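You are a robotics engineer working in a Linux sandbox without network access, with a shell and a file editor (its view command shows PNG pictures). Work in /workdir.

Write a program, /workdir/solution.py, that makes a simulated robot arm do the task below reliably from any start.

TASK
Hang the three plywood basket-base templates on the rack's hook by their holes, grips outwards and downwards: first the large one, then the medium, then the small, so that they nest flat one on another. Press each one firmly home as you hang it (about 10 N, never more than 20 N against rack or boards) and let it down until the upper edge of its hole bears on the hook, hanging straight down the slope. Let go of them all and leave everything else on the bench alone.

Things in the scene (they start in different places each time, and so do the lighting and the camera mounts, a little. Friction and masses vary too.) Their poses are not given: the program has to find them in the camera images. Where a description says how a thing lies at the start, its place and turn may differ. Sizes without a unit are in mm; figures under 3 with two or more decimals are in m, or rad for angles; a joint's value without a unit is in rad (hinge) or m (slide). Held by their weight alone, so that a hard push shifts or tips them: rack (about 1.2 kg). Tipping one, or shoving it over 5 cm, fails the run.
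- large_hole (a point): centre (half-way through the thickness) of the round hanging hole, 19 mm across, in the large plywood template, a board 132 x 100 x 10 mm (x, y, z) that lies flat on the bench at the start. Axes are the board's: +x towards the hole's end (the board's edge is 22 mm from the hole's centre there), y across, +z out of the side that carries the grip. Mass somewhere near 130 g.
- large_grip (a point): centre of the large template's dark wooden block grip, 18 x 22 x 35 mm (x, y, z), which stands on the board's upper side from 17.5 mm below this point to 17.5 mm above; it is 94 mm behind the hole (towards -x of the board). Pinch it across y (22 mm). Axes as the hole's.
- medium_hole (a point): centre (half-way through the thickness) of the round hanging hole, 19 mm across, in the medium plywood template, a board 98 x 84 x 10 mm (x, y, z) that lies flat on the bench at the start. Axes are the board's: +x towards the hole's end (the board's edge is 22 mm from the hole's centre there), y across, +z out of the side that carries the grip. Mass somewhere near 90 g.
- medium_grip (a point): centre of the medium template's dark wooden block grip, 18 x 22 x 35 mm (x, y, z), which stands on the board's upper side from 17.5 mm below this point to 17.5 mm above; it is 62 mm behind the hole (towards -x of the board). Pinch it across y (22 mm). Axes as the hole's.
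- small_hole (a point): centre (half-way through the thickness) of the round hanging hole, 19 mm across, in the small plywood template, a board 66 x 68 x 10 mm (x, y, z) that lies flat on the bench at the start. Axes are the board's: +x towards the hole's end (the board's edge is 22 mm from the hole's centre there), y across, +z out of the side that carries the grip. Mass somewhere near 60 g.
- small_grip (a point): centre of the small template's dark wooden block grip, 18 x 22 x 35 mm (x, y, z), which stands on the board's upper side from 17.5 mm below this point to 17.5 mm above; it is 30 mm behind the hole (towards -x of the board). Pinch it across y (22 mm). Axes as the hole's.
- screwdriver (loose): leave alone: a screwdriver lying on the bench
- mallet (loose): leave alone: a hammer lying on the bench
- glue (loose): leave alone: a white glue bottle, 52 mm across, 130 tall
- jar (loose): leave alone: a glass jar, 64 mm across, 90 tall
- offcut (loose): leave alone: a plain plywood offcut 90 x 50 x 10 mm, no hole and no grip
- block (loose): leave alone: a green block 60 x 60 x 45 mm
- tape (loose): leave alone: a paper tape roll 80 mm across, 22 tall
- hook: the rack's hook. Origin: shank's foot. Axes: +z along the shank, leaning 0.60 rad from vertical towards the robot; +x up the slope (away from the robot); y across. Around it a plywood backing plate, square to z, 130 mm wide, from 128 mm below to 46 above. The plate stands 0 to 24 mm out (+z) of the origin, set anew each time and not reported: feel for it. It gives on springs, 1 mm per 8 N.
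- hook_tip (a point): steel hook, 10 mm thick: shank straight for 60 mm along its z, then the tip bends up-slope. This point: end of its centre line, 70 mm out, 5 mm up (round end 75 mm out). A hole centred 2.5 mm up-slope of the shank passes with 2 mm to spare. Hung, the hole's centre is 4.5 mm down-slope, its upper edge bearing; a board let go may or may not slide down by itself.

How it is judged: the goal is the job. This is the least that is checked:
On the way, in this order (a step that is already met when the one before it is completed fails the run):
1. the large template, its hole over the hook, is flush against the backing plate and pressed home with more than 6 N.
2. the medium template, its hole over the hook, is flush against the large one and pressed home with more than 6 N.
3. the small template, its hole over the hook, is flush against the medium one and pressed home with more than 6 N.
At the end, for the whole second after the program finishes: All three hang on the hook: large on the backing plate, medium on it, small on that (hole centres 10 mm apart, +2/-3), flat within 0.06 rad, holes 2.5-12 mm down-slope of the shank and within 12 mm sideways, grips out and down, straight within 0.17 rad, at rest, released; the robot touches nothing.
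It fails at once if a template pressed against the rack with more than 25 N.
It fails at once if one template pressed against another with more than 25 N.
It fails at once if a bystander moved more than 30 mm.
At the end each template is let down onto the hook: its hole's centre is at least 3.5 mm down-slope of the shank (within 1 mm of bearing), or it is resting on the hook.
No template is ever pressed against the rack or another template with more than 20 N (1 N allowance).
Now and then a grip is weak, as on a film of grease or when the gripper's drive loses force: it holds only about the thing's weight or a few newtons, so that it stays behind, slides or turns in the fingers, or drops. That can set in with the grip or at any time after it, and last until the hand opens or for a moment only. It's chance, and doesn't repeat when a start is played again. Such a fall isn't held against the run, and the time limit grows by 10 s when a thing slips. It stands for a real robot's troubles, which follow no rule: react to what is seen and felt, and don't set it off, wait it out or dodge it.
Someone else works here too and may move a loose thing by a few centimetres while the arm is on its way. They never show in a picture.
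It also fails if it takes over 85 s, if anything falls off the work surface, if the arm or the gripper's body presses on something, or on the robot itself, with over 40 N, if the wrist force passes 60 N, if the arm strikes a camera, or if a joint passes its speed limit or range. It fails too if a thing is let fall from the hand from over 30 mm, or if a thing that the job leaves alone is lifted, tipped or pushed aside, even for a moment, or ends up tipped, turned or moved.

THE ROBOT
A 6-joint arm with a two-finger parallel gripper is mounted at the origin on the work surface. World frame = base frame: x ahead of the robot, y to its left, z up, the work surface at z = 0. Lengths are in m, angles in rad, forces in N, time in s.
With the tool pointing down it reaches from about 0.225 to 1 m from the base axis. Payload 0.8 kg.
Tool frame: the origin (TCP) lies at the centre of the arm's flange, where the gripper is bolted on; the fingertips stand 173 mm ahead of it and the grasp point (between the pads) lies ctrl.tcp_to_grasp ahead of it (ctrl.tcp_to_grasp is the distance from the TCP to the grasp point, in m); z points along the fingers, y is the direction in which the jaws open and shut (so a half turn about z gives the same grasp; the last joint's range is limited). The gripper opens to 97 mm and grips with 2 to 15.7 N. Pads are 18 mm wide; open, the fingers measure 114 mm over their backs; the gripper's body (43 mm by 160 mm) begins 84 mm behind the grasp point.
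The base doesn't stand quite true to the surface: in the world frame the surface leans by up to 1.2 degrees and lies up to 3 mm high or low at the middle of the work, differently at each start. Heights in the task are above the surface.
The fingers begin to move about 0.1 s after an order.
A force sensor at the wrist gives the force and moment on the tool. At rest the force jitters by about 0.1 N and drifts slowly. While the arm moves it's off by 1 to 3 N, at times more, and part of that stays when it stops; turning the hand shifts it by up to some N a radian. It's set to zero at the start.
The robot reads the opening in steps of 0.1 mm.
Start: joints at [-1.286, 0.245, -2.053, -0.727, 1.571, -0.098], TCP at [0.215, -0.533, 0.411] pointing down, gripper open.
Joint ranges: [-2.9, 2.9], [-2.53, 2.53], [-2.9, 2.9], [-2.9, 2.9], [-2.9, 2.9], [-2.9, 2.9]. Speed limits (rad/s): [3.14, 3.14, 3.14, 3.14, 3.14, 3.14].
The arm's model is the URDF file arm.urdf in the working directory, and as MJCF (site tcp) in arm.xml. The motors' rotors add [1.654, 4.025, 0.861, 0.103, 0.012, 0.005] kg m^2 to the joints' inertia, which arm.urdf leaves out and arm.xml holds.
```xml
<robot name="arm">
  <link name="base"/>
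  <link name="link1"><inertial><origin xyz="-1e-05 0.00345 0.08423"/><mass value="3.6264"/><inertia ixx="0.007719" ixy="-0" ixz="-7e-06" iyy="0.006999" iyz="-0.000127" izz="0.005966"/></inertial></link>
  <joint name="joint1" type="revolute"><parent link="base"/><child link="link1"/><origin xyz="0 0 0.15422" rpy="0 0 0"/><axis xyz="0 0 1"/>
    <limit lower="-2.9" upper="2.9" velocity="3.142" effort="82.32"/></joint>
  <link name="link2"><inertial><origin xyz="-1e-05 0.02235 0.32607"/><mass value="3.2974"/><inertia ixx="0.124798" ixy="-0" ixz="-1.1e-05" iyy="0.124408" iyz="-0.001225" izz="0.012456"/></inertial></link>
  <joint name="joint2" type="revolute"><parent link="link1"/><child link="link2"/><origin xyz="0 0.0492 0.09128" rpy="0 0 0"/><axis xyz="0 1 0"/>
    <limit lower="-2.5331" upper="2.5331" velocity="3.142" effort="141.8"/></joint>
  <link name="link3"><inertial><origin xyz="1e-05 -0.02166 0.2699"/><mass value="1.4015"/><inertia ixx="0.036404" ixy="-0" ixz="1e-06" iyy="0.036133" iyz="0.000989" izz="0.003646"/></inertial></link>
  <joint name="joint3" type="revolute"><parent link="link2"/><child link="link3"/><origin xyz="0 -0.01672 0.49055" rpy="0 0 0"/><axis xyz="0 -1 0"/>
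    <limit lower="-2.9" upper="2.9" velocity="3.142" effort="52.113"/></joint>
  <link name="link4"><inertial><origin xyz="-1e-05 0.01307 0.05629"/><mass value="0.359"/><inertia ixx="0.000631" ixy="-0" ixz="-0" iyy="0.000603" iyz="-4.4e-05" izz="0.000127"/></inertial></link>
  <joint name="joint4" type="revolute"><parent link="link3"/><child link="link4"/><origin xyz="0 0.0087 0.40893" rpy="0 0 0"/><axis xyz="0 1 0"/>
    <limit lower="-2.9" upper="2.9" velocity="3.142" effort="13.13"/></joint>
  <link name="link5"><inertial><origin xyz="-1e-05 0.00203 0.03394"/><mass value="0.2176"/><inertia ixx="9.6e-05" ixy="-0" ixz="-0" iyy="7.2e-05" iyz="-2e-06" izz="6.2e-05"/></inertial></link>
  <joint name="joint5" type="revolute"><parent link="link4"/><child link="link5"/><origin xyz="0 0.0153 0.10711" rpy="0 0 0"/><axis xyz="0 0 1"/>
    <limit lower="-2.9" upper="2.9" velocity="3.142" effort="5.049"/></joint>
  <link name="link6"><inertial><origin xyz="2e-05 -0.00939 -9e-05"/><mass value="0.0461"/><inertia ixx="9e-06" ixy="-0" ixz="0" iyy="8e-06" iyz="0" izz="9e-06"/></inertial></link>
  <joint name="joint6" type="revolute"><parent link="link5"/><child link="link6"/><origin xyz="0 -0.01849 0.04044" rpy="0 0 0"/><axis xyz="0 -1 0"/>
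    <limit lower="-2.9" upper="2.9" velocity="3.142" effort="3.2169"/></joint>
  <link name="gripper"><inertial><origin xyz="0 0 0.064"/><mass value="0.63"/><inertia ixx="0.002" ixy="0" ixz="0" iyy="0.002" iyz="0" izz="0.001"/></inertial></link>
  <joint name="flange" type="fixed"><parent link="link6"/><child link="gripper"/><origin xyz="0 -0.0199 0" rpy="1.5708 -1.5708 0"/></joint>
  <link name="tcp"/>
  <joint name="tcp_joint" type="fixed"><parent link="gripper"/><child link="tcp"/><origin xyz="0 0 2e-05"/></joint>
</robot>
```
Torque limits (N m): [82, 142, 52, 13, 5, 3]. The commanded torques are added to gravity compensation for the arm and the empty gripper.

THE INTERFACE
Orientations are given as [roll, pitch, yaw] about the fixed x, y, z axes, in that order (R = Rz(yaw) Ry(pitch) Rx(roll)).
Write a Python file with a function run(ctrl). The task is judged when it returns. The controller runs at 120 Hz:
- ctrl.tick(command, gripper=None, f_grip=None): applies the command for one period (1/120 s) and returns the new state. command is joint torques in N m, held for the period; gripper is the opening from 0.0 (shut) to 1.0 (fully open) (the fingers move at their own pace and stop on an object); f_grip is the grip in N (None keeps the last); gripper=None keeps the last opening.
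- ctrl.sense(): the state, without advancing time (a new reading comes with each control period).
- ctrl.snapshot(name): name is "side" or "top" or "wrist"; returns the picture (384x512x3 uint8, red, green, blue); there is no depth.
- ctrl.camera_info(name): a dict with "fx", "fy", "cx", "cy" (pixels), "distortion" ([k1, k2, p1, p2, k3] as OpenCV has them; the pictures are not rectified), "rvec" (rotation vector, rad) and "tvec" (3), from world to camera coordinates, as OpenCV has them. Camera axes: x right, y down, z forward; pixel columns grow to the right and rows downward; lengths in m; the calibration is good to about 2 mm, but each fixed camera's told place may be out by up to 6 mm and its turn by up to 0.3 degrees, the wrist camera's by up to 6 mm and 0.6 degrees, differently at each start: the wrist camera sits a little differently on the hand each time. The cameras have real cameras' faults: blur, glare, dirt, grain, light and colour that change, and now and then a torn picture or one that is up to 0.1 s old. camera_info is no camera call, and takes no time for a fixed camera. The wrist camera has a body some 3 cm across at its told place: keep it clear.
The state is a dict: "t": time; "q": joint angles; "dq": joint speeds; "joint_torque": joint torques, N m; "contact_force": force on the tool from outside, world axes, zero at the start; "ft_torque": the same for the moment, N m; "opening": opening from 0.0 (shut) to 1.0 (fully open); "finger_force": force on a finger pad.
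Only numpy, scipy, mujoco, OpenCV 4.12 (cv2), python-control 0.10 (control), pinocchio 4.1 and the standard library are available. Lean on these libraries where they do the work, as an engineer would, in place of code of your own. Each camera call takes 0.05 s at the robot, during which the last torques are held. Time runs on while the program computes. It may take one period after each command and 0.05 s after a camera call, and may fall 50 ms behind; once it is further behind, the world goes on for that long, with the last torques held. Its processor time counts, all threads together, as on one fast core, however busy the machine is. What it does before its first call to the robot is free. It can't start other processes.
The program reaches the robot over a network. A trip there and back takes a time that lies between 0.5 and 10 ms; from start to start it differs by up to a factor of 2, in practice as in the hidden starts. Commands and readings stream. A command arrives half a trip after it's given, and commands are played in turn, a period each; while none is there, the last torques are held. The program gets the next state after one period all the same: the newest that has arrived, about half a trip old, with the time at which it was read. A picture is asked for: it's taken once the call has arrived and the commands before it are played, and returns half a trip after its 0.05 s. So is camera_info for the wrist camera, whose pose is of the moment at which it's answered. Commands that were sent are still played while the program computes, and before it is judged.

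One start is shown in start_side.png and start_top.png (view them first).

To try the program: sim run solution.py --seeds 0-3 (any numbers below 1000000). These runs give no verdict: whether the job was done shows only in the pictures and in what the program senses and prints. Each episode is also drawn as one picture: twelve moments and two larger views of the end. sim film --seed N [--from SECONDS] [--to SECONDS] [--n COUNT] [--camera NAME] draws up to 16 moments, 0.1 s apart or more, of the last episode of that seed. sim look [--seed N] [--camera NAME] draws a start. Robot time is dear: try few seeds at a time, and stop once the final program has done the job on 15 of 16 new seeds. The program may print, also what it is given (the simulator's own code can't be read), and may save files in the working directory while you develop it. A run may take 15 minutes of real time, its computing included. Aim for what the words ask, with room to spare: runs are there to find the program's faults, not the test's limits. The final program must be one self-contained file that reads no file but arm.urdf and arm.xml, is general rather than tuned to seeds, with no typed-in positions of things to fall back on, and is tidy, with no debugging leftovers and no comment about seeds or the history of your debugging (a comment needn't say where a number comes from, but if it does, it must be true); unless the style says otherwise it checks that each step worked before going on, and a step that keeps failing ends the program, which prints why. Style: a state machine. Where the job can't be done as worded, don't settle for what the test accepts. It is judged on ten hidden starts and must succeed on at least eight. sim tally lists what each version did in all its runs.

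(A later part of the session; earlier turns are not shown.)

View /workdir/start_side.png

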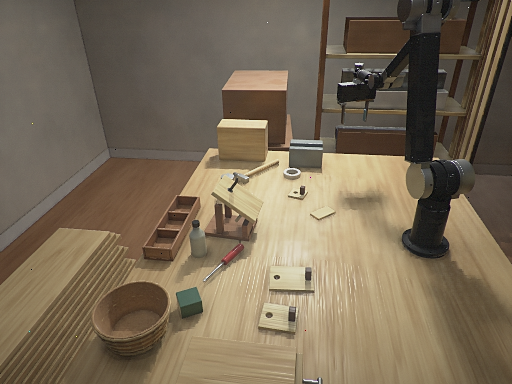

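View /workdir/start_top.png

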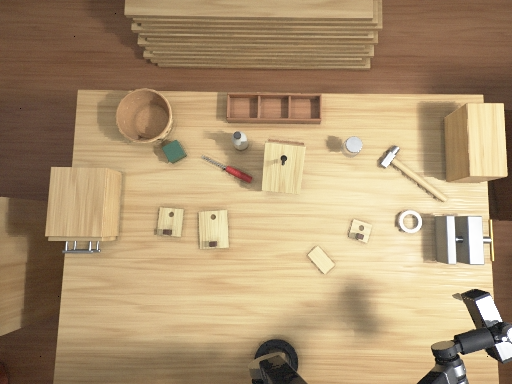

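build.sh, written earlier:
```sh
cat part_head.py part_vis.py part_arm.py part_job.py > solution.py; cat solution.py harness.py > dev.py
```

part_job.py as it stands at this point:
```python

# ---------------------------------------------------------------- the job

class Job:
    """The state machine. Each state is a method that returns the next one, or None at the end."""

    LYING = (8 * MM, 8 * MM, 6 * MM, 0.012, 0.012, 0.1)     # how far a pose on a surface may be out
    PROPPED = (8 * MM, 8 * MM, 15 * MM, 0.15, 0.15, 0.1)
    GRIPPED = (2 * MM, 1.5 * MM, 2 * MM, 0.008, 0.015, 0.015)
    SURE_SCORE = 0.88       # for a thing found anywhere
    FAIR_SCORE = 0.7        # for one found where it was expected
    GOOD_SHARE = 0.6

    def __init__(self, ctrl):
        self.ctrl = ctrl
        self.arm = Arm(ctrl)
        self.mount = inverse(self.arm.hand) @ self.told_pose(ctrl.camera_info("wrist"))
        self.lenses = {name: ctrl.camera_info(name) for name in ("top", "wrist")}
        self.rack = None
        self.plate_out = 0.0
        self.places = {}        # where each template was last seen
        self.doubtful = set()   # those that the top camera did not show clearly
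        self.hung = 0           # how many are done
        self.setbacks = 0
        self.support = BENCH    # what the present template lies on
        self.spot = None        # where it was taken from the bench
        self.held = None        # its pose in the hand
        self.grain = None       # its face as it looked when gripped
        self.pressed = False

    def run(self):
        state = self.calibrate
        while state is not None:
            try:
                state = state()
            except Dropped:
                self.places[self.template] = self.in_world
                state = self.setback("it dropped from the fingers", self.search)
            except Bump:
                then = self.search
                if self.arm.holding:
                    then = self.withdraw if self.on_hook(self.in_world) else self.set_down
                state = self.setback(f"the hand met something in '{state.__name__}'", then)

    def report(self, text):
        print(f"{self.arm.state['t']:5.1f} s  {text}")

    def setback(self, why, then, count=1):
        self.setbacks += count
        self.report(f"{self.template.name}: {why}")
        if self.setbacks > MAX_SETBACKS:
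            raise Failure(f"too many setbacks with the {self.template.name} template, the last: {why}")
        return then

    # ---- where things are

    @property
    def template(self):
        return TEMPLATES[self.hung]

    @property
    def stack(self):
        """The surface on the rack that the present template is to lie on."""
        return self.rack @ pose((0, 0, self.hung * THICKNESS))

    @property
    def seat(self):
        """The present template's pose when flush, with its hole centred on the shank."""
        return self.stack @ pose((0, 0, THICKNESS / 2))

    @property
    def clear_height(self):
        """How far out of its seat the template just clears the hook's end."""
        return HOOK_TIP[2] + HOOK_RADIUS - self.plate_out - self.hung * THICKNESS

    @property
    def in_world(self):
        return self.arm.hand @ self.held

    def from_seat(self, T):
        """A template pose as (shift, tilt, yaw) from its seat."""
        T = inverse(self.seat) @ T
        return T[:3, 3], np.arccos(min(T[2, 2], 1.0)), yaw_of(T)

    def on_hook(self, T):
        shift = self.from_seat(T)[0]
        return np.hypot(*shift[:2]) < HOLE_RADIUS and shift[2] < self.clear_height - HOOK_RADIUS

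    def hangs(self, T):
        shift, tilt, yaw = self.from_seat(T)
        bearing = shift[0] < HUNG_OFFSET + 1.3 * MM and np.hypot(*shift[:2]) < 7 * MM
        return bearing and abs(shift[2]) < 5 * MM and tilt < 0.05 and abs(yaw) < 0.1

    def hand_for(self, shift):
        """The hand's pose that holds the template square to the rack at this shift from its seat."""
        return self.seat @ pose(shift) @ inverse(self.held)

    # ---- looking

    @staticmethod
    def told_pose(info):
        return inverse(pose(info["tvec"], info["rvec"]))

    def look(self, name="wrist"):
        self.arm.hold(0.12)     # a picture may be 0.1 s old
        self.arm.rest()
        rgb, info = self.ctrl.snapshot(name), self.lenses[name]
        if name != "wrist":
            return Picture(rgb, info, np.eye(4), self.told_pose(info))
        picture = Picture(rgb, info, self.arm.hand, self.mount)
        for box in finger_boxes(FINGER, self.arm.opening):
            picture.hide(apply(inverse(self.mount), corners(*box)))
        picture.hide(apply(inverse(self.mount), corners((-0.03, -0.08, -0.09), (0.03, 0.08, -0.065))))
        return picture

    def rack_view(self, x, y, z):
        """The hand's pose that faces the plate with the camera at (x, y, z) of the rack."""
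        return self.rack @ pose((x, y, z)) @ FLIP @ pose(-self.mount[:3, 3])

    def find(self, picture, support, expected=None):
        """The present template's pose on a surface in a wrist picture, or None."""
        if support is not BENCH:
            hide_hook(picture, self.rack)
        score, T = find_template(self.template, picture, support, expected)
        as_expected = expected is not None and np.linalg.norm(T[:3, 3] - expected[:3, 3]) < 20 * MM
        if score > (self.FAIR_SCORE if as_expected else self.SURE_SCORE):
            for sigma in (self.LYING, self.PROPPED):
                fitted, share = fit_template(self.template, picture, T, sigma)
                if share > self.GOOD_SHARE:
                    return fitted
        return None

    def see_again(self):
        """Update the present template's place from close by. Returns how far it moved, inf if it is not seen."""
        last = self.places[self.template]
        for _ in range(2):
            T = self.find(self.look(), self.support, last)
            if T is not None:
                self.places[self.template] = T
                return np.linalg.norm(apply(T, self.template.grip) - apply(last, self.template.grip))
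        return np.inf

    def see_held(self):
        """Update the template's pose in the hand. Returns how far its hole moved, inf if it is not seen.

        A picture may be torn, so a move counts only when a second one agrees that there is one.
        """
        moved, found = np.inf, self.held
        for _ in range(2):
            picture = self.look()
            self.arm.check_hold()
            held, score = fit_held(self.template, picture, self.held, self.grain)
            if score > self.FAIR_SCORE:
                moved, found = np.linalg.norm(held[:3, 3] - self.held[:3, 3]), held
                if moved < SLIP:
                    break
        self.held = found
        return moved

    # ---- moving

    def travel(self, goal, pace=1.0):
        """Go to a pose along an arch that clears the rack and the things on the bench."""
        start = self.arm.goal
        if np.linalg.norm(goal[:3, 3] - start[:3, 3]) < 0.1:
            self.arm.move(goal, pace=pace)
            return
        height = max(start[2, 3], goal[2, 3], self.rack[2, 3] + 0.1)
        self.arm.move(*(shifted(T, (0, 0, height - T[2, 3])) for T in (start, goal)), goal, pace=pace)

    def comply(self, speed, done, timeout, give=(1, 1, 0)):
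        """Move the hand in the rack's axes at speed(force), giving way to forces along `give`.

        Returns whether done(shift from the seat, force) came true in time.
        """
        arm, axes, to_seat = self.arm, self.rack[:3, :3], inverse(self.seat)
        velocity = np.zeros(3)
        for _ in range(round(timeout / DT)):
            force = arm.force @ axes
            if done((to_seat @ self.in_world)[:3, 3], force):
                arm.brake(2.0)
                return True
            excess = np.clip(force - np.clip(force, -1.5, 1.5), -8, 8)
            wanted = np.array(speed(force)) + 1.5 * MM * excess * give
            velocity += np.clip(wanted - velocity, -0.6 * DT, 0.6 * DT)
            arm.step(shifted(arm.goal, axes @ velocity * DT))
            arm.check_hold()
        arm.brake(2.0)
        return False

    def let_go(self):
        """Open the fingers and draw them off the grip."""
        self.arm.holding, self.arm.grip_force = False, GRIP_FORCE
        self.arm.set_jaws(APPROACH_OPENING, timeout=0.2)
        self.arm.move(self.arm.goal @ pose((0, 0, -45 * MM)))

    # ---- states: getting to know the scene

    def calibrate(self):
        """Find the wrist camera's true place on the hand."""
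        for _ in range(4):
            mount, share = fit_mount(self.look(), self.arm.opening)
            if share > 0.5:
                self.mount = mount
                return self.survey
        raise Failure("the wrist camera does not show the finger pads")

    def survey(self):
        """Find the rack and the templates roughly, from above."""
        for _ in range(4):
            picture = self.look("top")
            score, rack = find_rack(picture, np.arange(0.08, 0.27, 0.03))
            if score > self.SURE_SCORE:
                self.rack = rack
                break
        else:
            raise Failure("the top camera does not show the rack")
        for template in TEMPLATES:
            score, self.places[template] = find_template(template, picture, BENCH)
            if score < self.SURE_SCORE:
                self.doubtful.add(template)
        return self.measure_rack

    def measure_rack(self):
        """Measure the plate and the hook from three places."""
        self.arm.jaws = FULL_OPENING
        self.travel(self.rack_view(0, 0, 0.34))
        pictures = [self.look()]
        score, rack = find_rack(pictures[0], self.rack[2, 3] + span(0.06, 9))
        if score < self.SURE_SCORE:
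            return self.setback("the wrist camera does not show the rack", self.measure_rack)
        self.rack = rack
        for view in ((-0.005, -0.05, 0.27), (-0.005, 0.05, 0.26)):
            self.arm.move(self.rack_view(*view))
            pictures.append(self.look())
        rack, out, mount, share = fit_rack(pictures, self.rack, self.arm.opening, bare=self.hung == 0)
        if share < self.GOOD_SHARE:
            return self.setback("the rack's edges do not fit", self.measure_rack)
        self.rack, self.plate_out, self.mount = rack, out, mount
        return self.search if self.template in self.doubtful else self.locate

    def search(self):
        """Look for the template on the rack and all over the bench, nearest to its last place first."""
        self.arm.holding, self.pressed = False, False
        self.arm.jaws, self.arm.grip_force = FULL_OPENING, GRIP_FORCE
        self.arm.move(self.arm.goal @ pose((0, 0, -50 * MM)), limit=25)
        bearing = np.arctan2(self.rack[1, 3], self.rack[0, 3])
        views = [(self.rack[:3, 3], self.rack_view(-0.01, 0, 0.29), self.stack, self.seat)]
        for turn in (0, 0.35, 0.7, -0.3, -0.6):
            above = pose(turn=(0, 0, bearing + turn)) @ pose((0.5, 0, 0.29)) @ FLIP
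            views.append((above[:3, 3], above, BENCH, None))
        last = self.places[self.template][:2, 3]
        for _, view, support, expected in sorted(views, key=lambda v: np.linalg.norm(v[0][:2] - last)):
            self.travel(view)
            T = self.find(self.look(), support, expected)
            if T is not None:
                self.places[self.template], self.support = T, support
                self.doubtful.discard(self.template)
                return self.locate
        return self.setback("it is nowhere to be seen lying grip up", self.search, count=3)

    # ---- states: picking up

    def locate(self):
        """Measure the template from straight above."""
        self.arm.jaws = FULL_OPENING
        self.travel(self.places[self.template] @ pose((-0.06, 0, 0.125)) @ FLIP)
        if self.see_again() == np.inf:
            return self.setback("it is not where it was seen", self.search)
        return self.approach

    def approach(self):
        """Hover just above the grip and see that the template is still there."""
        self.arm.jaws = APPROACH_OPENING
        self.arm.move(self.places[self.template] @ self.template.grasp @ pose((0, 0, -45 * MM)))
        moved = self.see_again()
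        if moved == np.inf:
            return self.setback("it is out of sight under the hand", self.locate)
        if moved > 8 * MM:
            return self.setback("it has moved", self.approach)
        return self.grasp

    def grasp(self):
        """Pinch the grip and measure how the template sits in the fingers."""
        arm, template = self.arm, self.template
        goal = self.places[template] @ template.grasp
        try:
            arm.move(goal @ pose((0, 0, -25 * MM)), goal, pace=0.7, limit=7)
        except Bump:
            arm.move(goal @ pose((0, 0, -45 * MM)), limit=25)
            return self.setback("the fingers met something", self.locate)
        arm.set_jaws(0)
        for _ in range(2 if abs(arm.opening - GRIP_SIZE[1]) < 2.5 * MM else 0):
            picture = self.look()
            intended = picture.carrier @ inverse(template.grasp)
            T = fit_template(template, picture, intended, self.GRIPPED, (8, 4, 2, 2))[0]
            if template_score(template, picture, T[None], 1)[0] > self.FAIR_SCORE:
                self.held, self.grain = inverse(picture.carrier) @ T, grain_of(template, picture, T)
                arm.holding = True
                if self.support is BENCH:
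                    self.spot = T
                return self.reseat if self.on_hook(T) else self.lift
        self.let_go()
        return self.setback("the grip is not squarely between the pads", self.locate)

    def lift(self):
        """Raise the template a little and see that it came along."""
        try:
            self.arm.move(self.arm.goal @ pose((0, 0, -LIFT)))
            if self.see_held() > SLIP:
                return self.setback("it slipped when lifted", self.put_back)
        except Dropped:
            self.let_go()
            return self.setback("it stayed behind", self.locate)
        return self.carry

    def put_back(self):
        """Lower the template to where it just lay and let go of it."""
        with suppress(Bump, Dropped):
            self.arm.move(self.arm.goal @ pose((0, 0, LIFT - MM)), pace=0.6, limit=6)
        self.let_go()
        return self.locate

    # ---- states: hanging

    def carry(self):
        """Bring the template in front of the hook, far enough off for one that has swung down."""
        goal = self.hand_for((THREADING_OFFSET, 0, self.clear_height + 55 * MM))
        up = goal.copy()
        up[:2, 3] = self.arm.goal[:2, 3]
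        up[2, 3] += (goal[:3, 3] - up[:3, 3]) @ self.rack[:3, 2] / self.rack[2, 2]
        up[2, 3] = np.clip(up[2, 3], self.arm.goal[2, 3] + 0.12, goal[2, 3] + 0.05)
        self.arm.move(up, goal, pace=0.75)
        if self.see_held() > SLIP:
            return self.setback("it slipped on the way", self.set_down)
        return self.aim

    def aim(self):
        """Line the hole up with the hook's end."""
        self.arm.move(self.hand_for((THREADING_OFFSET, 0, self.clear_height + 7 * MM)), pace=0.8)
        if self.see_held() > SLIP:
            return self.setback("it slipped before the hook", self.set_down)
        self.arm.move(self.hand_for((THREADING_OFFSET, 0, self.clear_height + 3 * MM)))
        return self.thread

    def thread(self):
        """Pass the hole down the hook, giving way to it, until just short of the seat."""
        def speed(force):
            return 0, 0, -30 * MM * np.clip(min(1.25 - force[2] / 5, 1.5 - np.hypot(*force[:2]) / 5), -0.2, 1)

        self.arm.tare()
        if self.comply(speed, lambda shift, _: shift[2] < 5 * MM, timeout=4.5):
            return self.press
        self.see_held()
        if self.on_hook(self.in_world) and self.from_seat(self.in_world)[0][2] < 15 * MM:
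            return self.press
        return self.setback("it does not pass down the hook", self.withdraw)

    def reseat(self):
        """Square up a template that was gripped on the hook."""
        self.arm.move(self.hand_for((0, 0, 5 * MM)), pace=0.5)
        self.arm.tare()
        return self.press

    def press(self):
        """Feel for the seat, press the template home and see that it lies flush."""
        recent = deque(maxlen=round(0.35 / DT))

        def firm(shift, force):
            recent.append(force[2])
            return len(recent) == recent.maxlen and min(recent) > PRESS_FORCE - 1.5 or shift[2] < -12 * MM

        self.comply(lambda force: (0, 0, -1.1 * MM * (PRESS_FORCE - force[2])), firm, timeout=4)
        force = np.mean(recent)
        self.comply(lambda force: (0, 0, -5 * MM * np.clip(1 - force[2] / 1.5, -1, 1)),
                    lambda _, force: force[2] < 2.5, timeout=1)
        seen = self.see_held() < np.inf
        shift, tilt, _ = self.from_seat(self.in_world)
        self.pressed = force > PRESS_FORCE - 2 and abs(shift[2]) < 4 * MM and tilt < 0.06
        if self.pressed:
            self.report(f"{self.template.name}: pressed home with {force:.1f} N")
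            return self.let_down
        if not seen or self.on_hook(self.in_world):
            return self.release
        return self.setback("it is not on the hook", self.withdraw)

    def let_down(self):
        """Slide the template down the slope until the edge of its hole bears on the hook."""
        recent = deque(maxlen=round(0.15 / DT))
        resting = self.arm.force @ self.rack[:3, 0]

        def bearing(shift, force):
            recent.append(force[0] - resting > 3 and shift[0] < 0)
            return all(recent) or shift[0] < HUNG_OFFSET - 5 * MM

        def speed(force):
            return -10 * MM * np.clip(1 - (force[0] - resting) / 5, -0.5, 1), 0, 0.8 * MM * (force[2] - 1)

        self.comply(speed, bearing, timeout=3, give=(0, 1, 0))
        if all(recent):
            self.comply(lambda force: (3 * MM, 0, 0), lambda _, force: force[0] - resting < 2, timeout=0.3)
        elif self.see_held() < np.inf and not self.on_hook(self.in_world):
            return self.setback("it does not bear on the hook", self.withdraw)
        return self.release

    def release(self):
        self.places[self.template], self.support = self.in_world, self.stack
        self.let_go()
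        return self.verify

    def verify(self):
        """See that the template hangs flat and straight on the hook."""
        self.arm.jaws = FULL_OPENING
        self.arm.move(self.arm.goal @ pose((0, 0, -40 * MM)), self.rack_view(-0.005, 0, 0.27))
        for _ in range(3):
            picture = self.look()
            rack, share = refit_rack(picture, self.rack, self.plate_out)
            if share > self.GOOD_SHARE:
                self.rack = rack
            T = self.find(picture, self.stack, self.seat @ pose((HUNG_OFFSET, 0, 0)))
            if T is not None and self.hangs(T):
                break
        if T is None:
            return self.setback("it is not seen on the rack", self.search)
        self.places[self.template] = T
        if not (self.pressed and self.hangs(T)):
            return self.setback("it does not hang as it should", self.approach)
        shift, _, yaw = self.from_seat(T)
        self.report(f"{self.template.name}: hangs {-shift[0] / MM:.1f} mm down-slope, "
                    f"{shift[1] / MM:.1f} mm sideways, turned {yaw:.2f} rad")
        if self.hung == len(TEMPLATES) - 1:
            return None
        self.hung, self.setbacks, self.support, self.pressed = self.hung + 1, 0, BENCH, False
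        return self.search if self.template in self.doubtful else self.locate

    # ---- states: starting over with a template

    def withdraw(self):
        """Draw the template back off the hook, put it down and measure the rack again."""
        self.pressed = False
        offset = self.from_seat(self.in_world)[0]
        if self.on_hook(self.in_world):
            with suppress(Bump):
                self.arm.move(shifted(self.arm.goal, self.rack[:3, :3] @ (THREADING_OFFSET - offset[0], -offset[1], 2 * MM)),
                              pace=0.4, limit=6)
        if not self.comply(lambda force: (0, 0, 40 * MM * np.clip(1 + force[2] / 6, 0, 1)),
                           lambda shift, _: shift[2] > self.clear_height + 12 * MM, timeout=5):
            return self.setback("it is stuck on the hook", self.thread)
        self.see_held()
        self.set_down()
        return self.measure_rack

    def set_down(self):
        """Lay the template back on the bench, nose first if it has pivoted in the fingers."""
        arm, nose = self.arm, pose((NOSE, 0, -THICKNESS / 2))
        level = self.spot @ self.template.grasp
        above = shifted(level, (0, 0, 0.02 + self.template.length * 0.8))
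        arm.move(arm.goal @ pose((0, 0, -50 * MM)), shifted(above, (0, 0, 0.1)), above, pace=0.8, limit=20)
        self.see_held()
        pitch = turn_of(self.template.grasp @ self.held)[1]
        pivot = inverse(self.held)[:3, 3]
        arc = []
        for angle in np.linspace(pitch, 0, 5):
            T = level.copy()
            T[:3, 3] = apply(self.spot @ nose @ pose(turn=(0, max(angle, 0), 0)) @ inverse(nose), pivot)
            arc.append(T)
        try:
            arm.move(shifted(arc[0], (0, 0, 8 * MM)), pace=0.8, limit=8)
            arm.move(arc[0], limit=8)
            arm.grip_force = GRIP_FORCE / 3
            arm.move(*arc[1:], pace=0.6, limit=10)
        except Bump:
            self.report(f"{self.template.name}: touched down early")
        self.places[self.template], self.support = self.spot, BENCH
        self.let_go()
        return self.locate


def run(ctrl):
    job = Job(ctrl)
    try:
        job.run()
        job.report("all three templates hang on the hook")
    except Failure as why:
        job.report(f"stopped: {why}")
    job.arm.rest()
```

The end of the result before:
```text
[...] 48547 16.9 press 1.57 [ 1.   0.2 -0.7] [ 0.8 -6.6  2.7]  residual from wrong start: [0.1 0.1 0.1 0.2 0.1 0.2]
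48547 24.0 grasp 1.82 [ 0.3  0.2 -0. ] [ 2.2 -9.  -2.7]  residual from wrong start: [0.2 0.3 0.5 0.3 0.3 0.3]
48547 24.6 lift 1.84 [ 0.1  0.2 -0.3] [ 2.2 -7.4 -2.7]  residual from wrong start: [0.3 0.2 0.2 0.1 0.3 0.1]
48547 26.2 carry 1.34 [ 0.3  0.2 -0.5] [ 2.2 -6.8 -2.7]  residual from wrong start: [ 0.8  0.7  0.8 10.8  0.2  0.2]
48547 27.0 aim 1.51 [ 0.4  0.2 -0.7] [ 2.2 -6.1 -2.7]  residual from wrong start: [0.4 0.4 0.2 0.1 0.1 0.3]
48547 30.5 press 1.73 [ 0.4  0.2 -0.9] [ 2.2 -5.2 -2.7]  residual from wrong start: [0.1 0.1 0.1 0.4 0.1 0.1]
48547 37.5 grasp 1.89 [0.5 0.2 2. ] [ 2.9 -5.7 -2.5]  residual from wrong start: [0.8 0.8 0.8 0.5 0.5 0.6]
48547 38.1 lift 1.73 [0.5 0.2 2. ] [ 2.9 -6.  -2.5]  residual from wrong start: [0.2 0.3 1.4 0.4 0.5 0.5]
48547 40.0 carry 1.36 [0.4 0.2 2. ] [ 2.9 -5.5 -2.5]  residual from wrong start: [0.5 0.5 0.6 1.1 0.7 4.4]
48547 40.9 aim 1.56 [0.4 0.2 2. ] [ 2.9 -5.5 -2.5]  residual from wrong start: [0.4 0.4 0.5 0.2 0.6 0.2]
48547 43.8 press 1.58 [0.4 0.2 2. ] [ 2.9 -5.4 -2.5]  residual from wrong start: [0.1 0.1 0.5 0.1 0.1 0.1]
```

```bash
cd /workdir; python - <<'E'
s=open('part_job.py').read()
s=s.replace("            if score > self.FAIR_SCORE:\n                moved","            if score > self.SURE_SCORE:\n                moved")
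s=s.replace("""            if template_score(template, picture, T[None], 1)[0] > self.FAIR_SCORE:
""","""            centred = np.linalg.norm(T[:3, 3] - intended[:3, 3]) < 5 * MM
            if centred and template_score(template, picture, T[None], 1)[0] > self.FAIR_SCORE:
""")
open('part_job.py','w').write(s)
E
sh build.sh; sim run dev.py --seeds 1-2 | grep -v drawn; sim run dev.py --seeds 4-7 | grep -v drawn
```

```text
seed 1: ran (48.47 s, 0.9 s of it while the program computed)
  peaks (forces smoothed over 0.04 s; joint_speed as a share of its limit): {'wrist_N': 9.65, 'joint_speed': 0.55}
  printed:
    key 3072
     16.7 s  large: pressed home with 10.0 N
     19.6 s  large: hangs 4.6 mm down-slope, -0.4 mm sideways, turned -0.00 rad
     31.0 s  medium: pressed home with 9.9 N
     33.8 s  medium: hangs 4.5 mm down-slope, -0.4 mm sideways, turned -0.00 rad
     44.2 s  small: pressed home with 9.8 N
     47.1 s  small: hangs 4.4 mm down-slope, 0.2 mm sideways, turned 0.00 rad
     47.1 s  all three templates hang on the hook
seed 2: ran (69.48 s, 0.92 s of it while the program computed)
  peaks (forces smoothed over 0.04 s; joint_speed as a share of its limit): {'wrist_N': 9.75, 'joint_speed': 0.55}; upsets: ['large was moved 19 mm at 6.3 s']
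  printed:
    key 72549
     11.9 s  large: it slipped on the way
     22.9 s  large: it slipped on the way
     38.3 s  large: pressed home with 10.0 N
     41.1 s  large: hangs 4.5 mm down-slope, 0.4 mm sideways, turned 0.00 rad
     52.0 s  medium: pressed home with 10.0 N
     54.9 s  medium: hangs 4.4 mm down-slope, 0.2 mm sideways, turned 0.00 rad
     65.0 s  small: pressed home with 9.9 N
     68.1 s  small: hangs 4.2 mm down-slope, 0.4 mm sideways, turned 0.00 rad
     68.1 s  all three templates hang on the hook
2 run
seed 4: ran (52.85 s, 0.78 s of it while the program computed)
  peaks (forces smoothed over 0.04 s; joint_speed as a share of its limit): {'wrist_N': 9.93, 'joint_speed': 0.55}
  printed:
    key 86072
     17.6 s  large: it does not hang as it should
     21.7 s  large: pressed home with 9.8 N
     24.3 s  large: hangs 4.7 mm down-slope, 0.4 mm sideways, turned 0.00 rad
     34.7 s  medium: pressed home with 10.0 N
     37.7 s  medium: hangs 4.6 mm down-slope, -0.0 mm sideways, turned 0.00 rad
     48.6 s  small: pressed home with 9.9 N
     51.5 s  small: hangs 4.2 mm down-slope, 0.1 mm sideways, turned 0.00 rad
     51.5 s  all three templates hang on the hook
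seed 5: ran (56.28 s, 0.88 s of it while the program computed)
  peaks (forces smoothed over 0.04 s; joint_speed as a share of its limit): {'wrist_N': 9.86, 'joint_speed': 0.55}
  printed:
    key 58621
     16.9 s  large: pressed home with 10.0 N
     19.8 s  large: hangs 4.8 mm down-slope, -0.0 mm sideways, turned -0.00 rad
     30.4 s  medium: pressed home with 10.2 N
     33.5 s  medium: hangs 4.7 mm down-slope, -0.4 mm sideways, turned -0.00 rad
     44.5 s  small: pressed home with 10.0 N
     47.9 s  small: it does not hang as it should
     52.1 s  small: pressed home with 9.9 N
     54.9 s  small: hangs 4.3 mm down-slope, 0.2 mm sideways, turned 0.00 rad
     54.9 s  all three templates hang on the hook
seed 6: ran (46.78 s, 0.89 s of it while the program computed)
  peaks (forces smoothed over 0.04 s; joint_speed as a share of its limit): {'wrist_N': 9.72, 'joint_speed': 0.55}
  printed:
    key 84199
     15.8 s  large: pressed home with 10.0 N
     18.6 s  large: hangs 4.5 mm down-slope, -0.1 mm sideways, turned 0.00 rad
     29.6 s  medium: pressed home with 10.0 N
     32.5 s  medium: hangs 4.3 mm down-slope, -0.1 mm sideways, turned 0.00 rad
     42.5 s  small: pressed home with 10.0 N
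     45.4 s  small: hangs 4.4 mm down-slope, 0.4 mm sideways, turned -0.01 rad
     45.4 s  all three templates hang on the hook
seed 7: ran (46.86 s, 0.79 s of it while the program computed)
  peaks (forces smoothed over 0.04 s; joint_speed as a share of its limit): {'wrist_N': 10.1, 'joint_speed': 0.55}
  printed:
    key 7050
     16.0 s  large: pressed home with 9.5 N
     18.9 s  large: hangs 4.8 mm down-slope, -2.1 mm sideways, turned -0.01 rad
     29.3 s  medium: pressed home with 9.8 N
     32.2 s  medium: hangs 4.6 mm down-slope, -0.8 mm sideways, turned -0.01 rad
     42.5 s  small: pressed home with 9.9 N
     45.5 s  small: hangs 4.6 mm down-slope, 0.2 mm sideways, turned -0.00 rad
     45.5 s  all three templates hang on the hook
4 run
```

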